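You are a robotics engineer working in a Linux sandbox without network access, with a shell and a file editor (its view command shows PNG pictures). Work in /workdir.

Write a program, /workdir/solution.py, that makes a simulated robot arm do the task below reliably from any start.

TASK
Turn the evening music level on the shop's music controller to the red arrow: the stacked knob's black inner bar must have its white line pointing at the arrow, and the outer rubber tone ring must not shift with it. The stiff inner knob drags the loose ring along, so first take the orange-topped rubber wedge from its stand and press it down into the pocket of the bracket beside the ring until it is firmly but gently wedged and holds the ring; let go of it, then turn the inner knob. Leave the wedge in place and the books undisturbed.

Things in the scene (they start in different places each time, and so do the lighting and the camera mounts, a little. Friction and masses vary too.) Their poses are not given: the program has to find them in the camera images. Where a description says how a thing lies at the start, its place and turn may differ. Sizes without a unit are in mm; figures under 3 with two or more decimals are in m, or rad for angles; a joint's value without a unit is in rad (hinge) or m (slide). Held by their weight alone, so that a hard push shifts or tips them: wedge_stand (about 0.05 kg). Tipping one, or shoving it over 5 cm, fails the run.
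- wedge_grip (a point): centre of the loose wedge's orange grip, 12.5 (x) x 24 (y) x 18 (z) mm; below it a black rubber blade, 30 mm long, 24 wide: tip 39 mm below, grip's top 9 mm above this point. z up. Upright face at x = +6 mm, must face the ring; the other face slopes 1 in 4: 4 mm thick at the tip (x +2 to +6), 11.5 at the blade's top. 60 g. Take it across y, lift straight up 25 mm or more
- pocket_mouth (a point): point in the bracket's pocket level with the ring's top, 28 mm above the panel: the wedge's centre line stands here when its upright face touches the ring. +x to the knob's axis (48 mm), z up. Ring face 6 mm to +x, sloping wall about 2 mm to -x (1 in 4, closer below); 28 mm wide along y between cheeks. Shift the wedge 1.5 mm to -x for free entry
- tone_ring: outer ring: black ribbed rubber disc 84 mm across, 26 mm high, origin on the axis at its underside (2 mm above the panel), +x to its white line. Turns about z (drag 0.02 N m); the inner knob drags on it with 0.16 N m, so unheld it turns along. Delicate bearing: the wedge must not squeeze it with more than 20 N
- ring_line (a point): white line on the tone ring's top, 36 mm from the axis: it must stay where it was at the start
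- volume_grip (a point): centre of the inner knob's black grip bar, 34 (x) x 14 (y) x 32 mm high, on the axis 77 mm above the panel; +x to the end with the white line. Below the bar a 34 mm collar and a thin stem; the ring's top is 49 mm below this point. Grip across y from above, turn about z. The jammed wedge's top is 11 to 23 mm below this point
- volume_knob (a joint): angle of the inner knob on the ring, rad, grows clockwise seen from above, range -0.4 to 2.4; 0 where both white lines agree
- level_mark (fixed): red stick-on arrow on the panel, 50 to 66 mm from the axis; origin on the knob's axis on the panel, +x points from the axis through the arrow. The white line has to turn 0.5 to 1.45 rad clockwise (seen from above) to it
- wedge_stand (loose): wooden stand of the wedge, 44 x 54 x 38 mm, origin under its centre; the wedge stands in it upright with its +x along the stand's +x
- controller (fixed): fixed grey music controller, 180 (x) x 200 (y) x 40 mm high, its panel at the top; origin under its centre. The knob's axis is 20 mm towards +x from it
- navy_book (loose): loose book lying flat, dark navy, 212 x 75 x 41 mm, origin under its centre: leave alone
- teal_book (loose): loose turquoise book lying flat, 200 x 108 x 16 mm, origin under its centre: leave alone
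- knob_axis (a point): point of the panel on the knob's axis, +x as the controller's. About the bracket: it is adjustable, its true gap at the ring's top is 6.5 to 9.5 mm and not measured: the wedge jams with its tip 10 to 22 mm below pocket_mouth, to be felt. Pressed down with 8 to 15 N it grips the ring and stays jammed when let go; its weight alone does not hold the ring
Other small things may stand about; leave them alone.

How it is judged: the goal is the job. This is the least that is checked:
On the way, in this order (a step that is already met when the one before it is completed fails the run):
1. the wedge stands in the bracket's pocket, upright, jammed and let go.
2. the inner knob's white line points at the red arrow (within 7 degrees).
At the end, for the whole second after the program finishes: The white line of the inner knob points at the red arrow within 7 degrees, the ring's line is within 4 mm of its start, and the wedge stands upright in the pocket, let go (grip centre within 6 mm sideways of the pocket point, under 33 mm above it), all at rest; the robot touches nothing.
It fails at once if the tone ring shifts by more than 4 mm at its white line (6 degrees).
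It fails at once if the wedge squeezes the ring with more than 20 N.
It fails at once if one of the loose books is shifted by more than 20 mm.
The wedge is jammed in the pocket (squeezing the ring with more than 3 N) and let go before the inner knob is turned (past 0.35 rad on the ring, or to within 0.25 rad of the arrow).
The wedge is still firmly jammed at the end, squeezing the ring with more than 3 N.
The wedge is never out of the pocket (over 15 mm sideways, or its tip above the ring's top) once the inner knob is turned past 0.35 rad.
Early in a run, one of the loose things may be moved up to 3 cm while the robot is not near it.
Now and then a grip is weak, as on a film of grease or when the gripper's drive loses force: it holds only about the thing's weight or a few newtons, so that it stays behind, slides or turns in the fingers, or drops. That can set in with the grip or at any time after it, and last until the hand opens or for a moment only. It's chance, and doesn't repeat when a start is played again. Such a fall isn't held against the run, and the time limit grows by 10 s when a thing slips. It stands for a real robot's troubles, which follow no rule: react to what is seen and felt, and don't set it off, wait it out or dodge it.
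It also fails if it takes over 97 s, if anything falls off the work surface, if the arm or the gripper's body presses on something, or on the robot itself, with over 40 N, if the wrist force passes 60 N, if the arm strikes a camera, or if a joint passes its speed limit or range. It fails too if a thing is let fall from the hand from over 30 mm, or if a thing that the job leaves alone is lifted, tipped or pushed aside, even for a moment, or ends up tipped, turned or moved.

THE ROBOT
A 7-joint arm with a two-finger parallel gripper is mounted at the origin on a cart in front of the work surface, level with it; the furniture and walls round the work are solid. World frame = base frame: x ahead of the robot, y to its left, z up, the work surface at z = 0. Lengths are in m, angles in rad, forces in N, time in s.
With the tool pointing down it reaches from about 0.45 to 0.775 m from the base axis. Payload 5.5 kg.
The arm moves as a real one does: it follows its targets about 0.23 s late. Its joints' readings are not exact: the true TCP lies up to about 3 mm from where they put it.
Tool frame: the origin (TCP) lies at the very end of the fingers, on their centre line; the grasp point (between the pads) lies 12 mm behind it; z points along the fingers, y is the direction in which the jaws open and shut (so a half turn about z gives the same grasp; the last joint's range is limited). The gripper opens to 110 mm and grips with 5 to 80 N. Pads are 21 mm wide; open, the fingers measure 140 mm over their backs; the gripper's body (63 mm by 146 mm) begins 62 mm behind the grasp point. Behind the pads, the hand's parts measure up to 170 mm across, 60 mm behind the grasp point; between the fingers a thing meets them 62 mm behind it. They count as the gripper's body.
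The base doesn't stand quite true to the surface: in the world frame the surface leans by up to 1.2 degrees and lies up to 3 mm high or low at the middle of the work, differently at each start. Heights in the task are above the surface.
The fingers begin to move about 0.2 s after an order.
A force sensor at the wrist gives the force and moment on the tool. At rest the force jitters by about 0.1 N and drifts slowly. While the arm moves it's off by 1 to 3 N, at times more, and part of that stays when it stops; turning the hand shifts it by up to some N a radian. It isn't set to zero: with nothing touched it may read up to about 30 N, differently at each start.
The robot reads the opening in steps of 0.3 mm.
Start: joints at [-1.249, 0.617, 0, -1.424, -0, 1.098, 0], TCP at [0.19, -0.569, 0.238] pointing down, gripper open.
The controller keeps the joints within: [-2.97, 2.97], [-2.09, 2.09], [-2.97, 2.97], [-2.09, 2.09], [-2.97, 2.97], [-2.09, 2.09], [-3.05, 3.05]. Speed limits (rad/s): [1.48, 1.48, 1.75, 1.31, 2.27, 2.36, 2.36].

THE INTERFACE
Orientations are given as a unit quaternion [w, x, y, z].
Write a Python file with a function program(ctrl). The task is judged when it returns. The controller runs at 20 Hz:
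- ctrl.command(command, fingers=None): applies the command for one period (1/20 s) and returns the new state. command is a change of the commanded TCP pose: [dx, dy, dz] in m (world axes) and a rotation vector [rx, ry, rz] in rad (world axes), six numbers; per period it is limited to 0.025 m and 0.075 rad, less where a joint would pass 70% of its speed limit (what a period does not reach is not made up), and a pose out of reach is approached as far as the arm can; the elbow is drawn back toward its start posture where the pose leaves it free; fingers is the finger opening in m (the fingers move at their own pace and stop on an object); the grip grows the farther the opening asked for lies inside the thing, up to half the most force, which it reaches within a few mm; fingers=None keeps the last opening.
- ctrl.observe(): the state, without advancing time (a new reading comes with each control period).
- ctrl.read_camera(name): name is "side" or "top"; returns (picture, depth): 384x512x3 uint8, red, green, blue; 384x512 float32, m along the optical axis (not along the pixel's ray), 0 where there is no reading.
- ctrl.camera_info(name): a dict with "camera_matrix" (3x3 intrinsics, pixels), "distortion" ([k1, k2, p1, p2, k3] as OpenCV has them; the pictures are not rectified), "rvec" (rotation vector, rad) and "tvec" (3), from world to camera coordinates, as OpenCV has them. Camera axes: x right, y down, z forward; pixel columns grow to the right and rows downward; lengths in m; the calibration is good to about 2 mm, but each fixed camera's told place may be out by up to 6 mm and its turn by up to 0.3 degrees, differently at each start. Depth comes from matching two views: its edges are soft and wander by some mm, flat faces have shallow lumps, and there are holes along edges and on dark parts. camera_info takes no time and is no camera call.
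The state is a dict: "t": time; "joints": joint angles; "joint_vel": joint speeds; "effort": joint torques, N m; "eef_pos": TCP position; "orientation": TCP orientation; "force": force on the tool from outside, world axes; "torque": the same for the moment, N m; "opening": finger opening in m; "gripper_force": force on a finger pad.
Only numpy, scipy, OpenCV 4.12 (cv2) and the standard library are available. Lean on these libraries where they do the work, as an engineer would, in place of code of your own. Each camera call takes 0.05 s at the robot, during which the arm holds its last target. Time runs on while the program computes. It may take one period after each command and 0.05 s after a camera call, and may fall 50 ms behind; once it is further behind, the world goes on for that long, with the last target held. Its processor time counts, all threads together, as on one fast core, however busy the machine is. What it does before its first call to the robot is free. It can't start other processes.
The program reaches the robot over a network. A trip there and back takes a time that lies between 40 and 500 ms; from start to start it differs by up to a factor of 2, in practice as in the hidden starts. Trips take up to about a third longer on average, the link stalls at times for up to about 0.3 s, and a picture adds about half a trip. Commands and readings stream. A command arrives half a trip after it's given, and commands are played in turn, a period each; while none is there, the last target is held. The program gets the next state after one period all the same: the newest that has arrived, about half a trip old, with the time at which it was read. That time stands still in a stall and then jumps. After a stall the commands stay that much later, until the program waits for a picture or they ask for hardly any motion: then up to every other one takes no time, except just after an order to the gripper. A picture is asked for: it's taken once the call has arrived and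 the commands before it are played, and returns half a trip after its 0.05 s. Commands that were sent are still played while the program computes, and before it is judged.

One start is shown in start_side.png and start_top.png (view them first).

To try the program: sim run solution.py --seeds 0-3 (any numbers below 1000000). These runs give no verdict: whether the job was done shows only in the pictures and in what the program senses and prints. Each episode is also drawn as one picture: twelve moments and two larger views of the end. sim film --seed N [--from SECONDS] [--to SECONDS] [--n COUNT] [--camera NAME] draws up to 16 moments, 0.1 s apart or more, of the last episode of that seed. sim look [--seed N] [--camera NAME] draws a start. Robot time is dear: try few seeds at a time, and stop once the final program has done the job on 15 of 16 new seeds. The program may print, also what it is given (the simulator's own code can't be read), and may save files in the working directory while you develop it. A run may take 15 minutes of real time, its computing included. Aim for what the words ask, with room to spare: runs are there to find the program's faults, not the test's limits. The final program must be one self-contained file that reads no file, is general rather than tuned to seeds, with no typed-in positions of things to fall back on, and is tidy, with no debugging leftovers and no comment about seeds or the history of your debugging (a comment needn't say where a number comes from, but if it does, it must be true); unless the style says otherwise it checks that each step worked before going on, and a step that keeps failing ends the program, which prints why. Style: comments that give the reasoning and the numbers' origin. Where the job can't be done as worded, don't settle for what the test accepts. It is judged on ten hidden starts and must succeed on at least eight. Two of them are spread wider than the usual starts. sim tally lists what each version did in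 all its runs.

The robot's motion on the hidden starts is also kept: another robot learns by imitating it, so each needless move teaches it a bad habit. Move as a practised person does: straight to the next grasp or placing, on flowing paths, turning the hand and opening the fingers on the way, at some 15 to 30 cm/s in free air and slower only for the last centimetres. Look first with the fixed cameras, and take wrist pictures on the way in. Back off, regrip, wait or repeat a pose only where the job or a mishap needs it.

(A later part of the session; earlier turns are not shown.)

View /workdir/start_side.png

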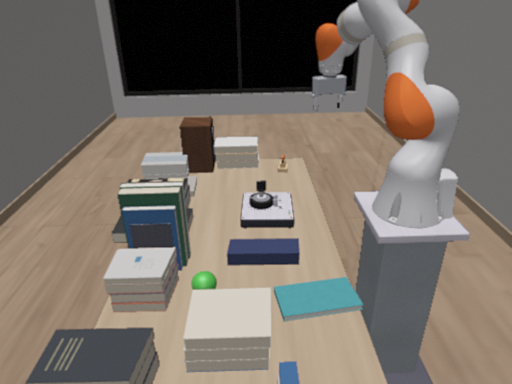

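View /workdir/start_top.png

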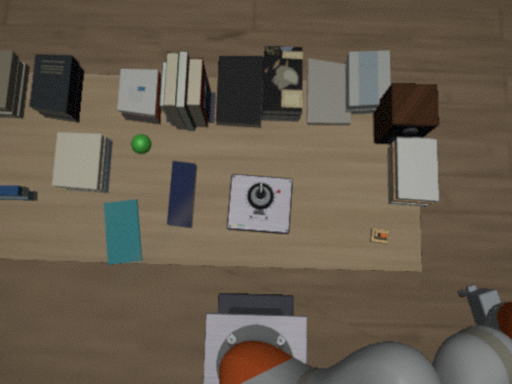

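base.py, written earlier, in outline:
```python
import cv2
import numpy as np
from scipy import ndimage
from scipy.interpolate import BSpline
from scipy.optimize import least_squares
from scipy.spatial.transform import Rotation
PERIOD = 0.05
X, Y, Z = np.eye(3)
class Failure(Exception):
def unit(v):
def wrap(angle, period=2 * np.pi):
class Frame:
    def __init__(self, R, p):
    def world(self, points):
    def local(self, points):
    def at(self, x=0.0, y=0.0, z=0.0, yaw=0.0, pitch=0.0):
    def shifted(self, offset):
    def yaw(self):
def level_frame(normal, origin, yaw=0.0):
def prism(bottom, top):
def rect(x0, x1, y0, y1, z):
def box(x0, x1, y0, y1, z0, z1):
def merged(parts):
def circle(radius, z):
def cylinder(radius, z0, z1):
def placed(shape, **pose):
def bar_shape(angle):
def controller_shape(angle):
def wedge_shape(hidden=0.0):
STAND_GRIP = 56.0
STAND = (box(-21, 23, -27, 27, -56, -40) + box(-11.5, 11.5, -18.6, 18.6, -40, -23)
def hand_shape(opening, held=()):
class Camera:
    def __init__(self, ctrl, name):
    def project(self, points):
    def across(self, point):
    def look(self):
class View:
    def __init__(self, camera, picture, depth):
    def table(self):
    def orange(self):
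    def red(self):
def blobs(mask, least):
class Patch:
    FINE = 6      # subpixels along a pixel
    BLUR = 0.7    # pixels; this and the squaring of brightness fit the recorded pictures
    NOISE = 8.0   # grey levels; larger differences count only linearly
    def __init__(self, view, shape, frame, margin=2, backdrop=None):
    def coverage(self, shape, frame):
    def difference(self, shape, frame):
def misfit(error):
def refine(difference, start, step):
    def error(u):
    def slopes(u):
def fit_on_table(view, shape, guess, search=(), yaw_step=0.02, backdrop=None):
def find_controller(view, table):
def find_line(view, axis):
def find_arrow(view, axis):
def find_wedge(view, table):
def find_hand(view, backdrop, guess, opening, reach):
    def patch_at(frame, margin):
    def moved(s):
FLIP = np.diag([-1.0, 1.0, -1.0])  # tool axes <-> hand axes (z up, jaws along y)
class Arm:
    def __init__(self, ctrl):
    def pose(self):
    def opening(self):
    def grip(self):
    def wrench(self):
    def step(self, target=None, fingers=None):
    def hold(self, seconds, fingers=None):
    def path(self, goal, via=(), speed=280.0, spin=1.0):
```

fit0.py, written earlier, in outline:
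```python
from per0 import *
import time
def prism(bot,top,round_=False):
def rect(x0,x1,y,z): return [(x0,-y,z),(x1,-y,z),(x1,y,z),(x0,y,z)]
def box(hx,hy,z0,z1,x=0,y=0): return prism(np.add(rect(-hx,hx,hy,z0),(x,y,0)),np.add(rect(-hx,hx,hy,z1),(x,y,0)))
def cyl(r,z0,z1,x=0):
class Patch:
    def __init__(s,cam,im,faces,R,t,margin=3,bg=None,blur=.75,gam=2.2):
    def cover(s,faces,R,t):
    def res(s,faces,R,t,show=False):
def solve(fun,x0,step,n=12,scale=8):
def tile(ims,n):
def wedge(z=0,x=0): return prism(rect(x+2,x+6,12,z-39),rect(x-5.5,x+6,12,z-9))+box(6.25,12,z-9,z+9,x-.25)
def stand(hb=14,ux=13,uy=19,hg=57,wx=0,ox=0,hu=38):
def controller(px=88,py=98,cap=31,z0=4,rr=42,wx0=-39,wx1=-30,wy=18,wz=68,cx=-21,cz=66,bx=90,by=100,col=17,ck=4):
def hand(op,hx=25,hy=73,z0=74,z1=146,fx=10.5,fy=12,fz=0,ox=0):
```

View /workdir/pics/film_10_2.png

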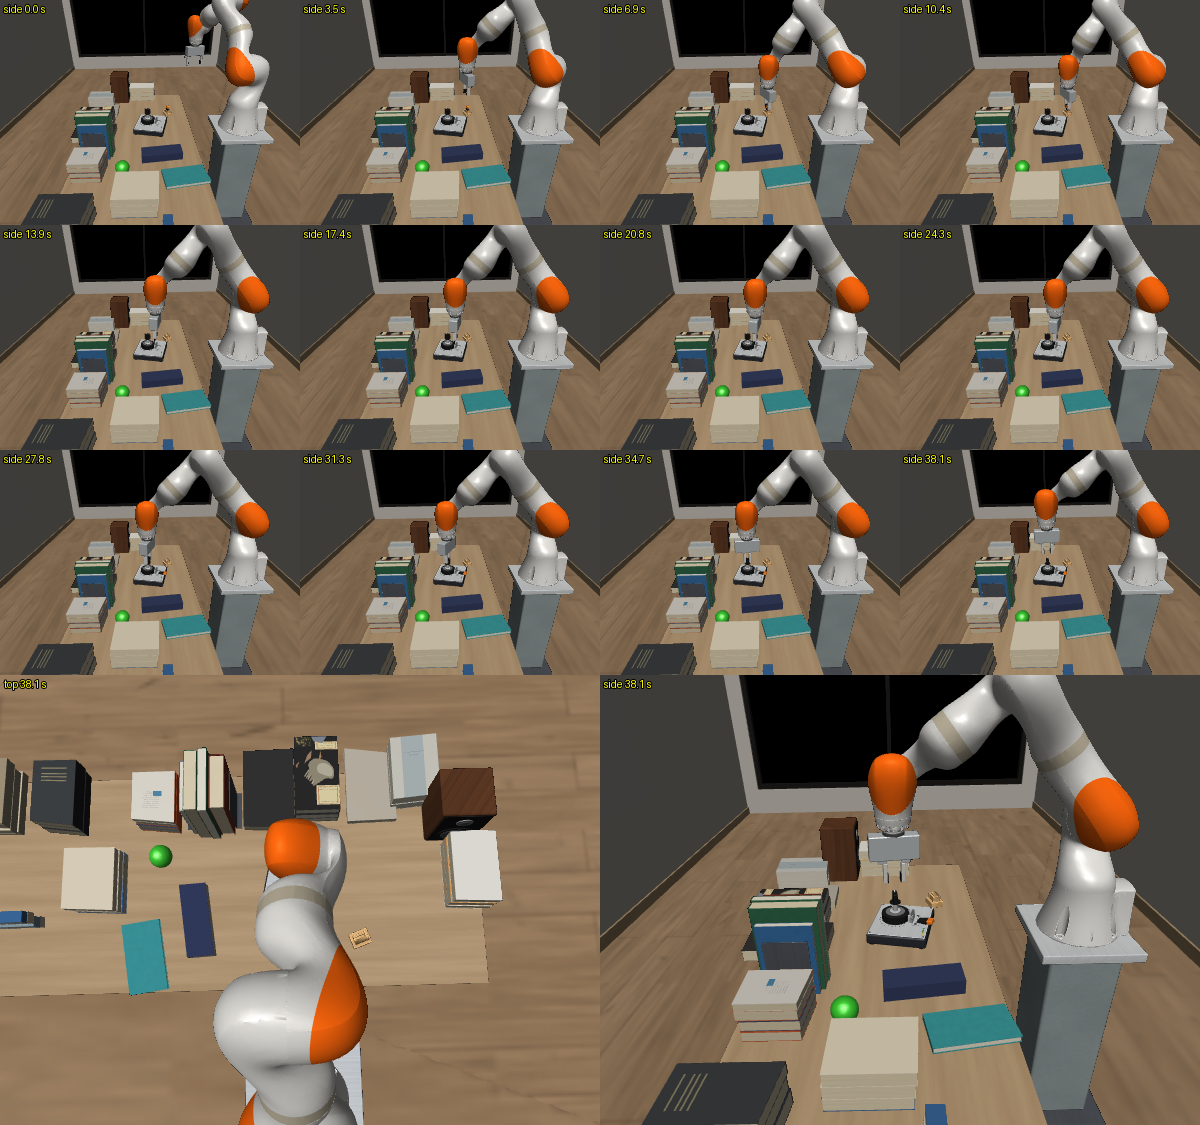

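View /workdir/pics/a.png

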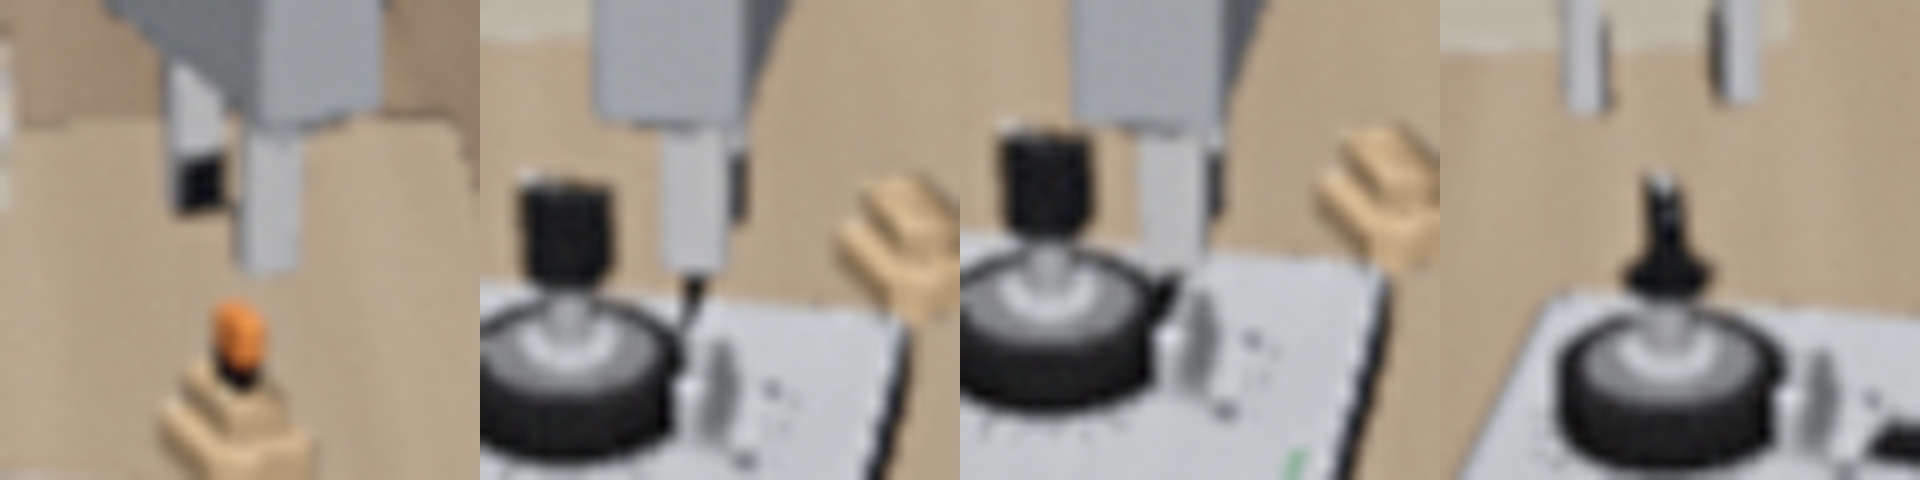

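```bash
cd /workdir; cat > t2.py <<'E'
from base import *
from fit0 import tile
import pickle,glob
np.set_printoptions(precision=2,suppress=True,linewidth=160)
class C:
    def __init__(s,d):s.d=d
    def camera_info(s,n):return s.d['info'][n]
    def read_camera(s,n):return s.d[n][0]
def show(pa,shape,fr):
    r=pa.difference(shape,fr).reshape(-1,3);o=pa.picture*.3;o[pa.mask]=pa.picture[pa.mask]-r;d=o*0;d[pa.mask]=128+3*r
    return cv2.resize(np.hstack([pa.picture,o,d]),None,fx=10,fy=10,interpolation=0)
def pose(s):return Frame(Rotation.from_quat(s['orientation'],scalar_first=True).as_matrix()@FLIP,s['eef_pos']*1e3)
if __name__=='__main__':
  d=pickle.load(open(glob.glob('data/e2*')[0],'rb'));cam=Camera(C(d),'side');V=[(t,View(cam,*r),s) for t,n,r,s,i in d['pics'] if n=='side'];ims=[]
  for t,v,s in V[2:4]:
    h=pose(s);p,e=find_hand(v,V[0][1],h.shifted([7,-4,-11]),24,4);h=Frame(h.R,p)
    sh=lambda q:hand_shape(24,placed(wedge_shape(),x=q[0],z=q[1],pitch=q[2]))
    pa=Patch(v,placed(wedge_shape(),z=6),h,4,V[0][1])
    for q0 in([0,6,0],[0,6,-.1],[0,9,-.1]):
        q,e=refine(lambda q:pa.difference(sh(q),h),q0,[1.5,1.5,.05]);print(t,q,e,h.local(h.at(q[0],0,q[1],pitch=q[2]).world([6,0,-39])))
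    ims.append(show(pa,sh(q),h))
  O=[]
  for k in range(6):
    c=C(pickle.load(open(f'data/s{k}.pkl','rb')));top,side=Camera(c,'top'),Camera(c,'side')
    vt,vs=top.look(),side.look();Tt,Ts=vt.table(),vs.table();w=find_wedge(vt,Tt)
    w2,e=fit_on_table(vs,STAND,Ts.at(*Ts.local(w.p)[:2],56,w.yaw),[(x,y,0) for x in range(-9,10,3) for y in range(-15,16,5)],yaw_step=.06)
    O+=[[Patch(vt,STAND,w),w],[Patch(vs,STAND,w2),w2]]
  def st(g):return box(-21,23,-27,27,-56,g[0]-56)+box(g[1],g[2],-g[3],g[3],g[0]-56,g[4]-56)+placed(wedge_shape(hidden=g[8]),x=g[5],z=g[6],pitch=g[7])
  g=[16,-11.5,11.5,18.6,33,0,0,0,16]
  for it in range(6):
    g,e=refine(lambda g:np.concatenate([pa.difference(st(g),f) for pa,f in O]),g,[1.5]*7+[.05,2]);print(g,e)
    for o in O:
        s,e=refine(lambda s:o[0].difference(st(g),o[1].at(s[0],s[1],yaw=s[2])),[0,0,0],[1.5,1.5,.06]);o[1]=o[1].at(s[0],s[1],yaw=s[2])
  for pa,f in O[1::2]:
    print(refine(lambda s:pa.difference(st(g+np.r_[[0]*5,s[:3],0]),f.at(*s[3:5])),[0]*5,[1.5,1.5,.05,1.5,1.5]));ims.append(show(pa,st(g),f))
  cv2.imwrite('pics/a.png',tile(ims,2))
E
OMP_NUM_THREADS=1 python3 t2.py
```

View /workdir/pics/a.png

```text
carry [ 0.51  6.78 -0.07] 1.845405074011767 [  9.24  -0.   -31.7 ]
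carry [-1.63  6.76 -0.14] 1.790878606801531 [  9.92   0.   -30.97]
carry [-1.47  7.74 -0.13] 1.7585542906150646 [  9.43  -0.   -30.19]
hold [ 0.73  7.48 -0.09] 1.8585761773873877 [ 10.14  -0.   -30.84]
hold [-0.76 10.28 -0.11] 1.7031812078313813 [  9.32  -0.   -27.87]
hold [-0.54 10.35 -0.1 ] 1.6859000519036336 [  9.14   0.   -27.9 ]
[ 16.01 -11.27  11.18  18.53  32.37   0.02  -0.1    0.02  16.95] 3.294419677954945
[ 16.18 -11.27  10.98  18.4   32.28  -0.06   0.02   0.02  16.83] 3.2566324772323743
[ 16.18 -11.27  10.98  18.4   32.28  -0.06   0.02   0.02  16.83] 3.2269076659729663
[ 16.18 -11.27  10.98  18.4   32.28  -0.06   0.02   0.02  16.83] 3.220127905125313
[ 16.18 -11.27  10.98  18.4   32.28  -0.06   0.02   0.02  16.83] 3.2200314181047602
[ 16.18 -11.27  10.98  18.4   32.28  -0.06   0.02   0.02  16.83] 3.2200314181047602
(array([-1.38,  1.06, -0.07,  0.09,  0.73]), np.float64(2.2471267209570858))
(array([-1.3 ,  3.04, -0.05,  0.2 ,  0.68]), np.float64(6.688727156733389))
(array([-1.07, -0.06, -0.03,  0.53, -0.25]), np.float64(2.8523741834600056))
(array([-0.06,  0.06,  0.  ,  0.04, -0.06]), np.float64(3.331863498820063))
(array([-0.87, -0.77, -0.03, -0.02, -0.21]), np.float64(2.352658540585306))
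(array([ 1.71, -1.4 ,  0.  , -0.45, -0.19]), np.float64(5.367406157555191))
```

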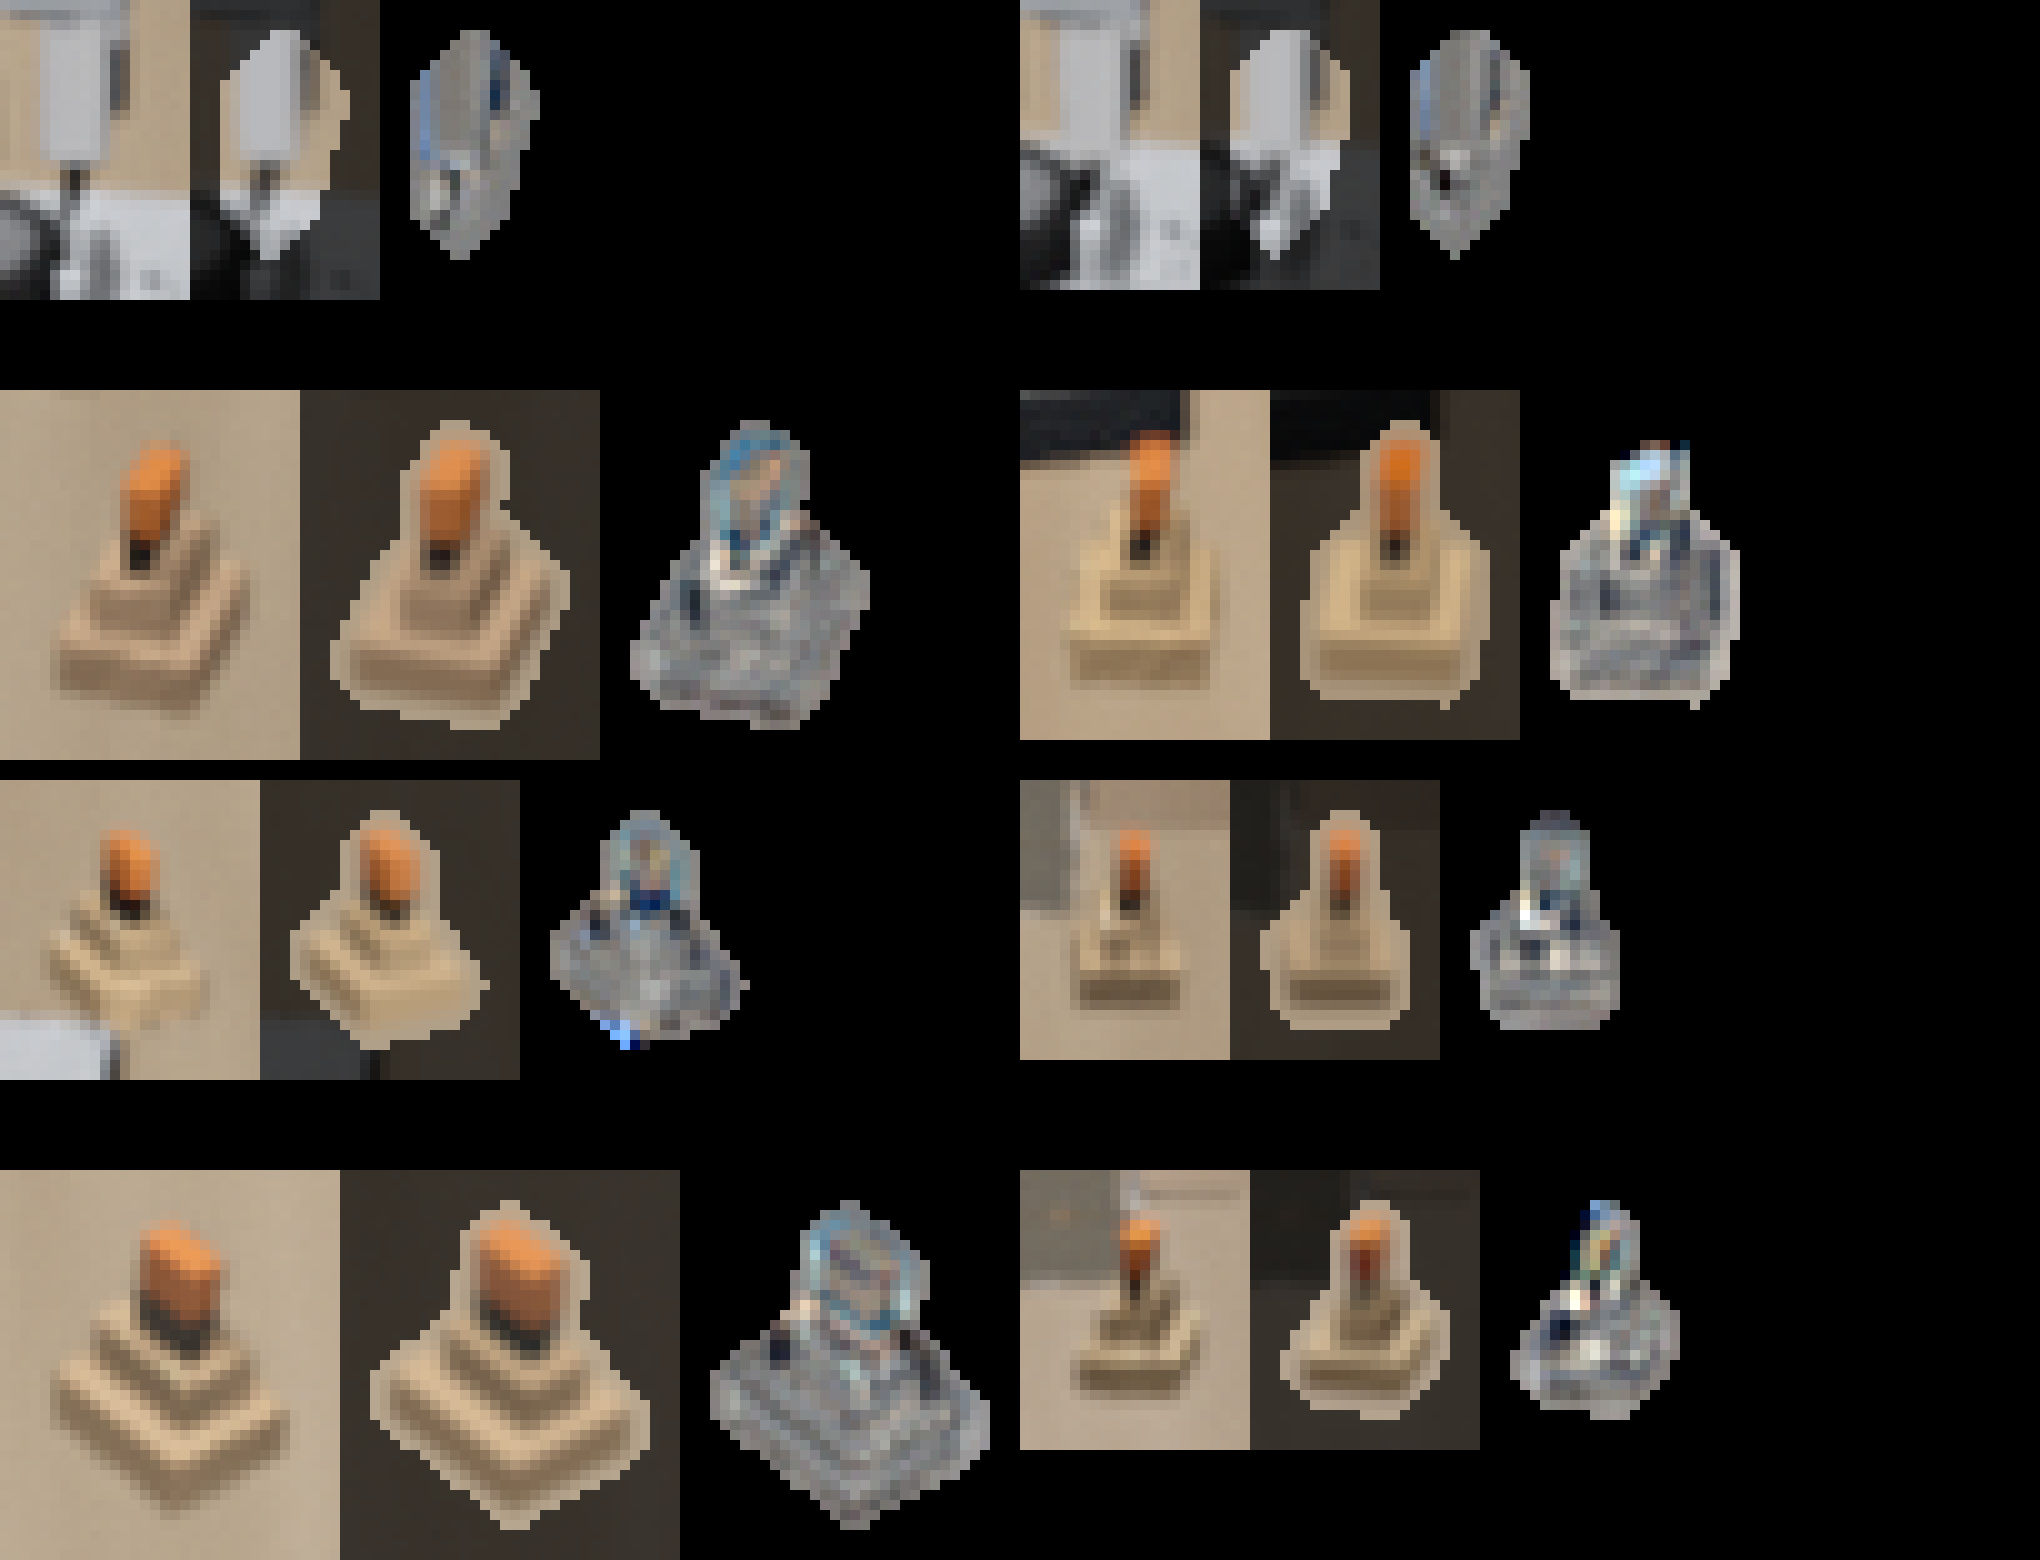

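```bash
cd /workdir; python3 - <<'E'
import cv2,numpy as np
a=cv2.imread('pics/film_8_0.png');b=cv2.imread('pics/film_10_2.png');c=cv2.imread('pics/film_9_2.png')
z=lambda im,x,y,r=24:cv2.resize(im[y-r:y+r,x-r:x+r],(624,624),interpolation=cv2.INTER_CUBIC)
cv2.imwrite('pics/a.png',np.vstack([np.hstack([z(a,600+297,675+293),z(a,219,675+233),z(b,360,937)]),np.hstack([z(b,934,899),z(b,915,920),z(c,360,937)])]))
E
```

View /workdir/pics/a.png

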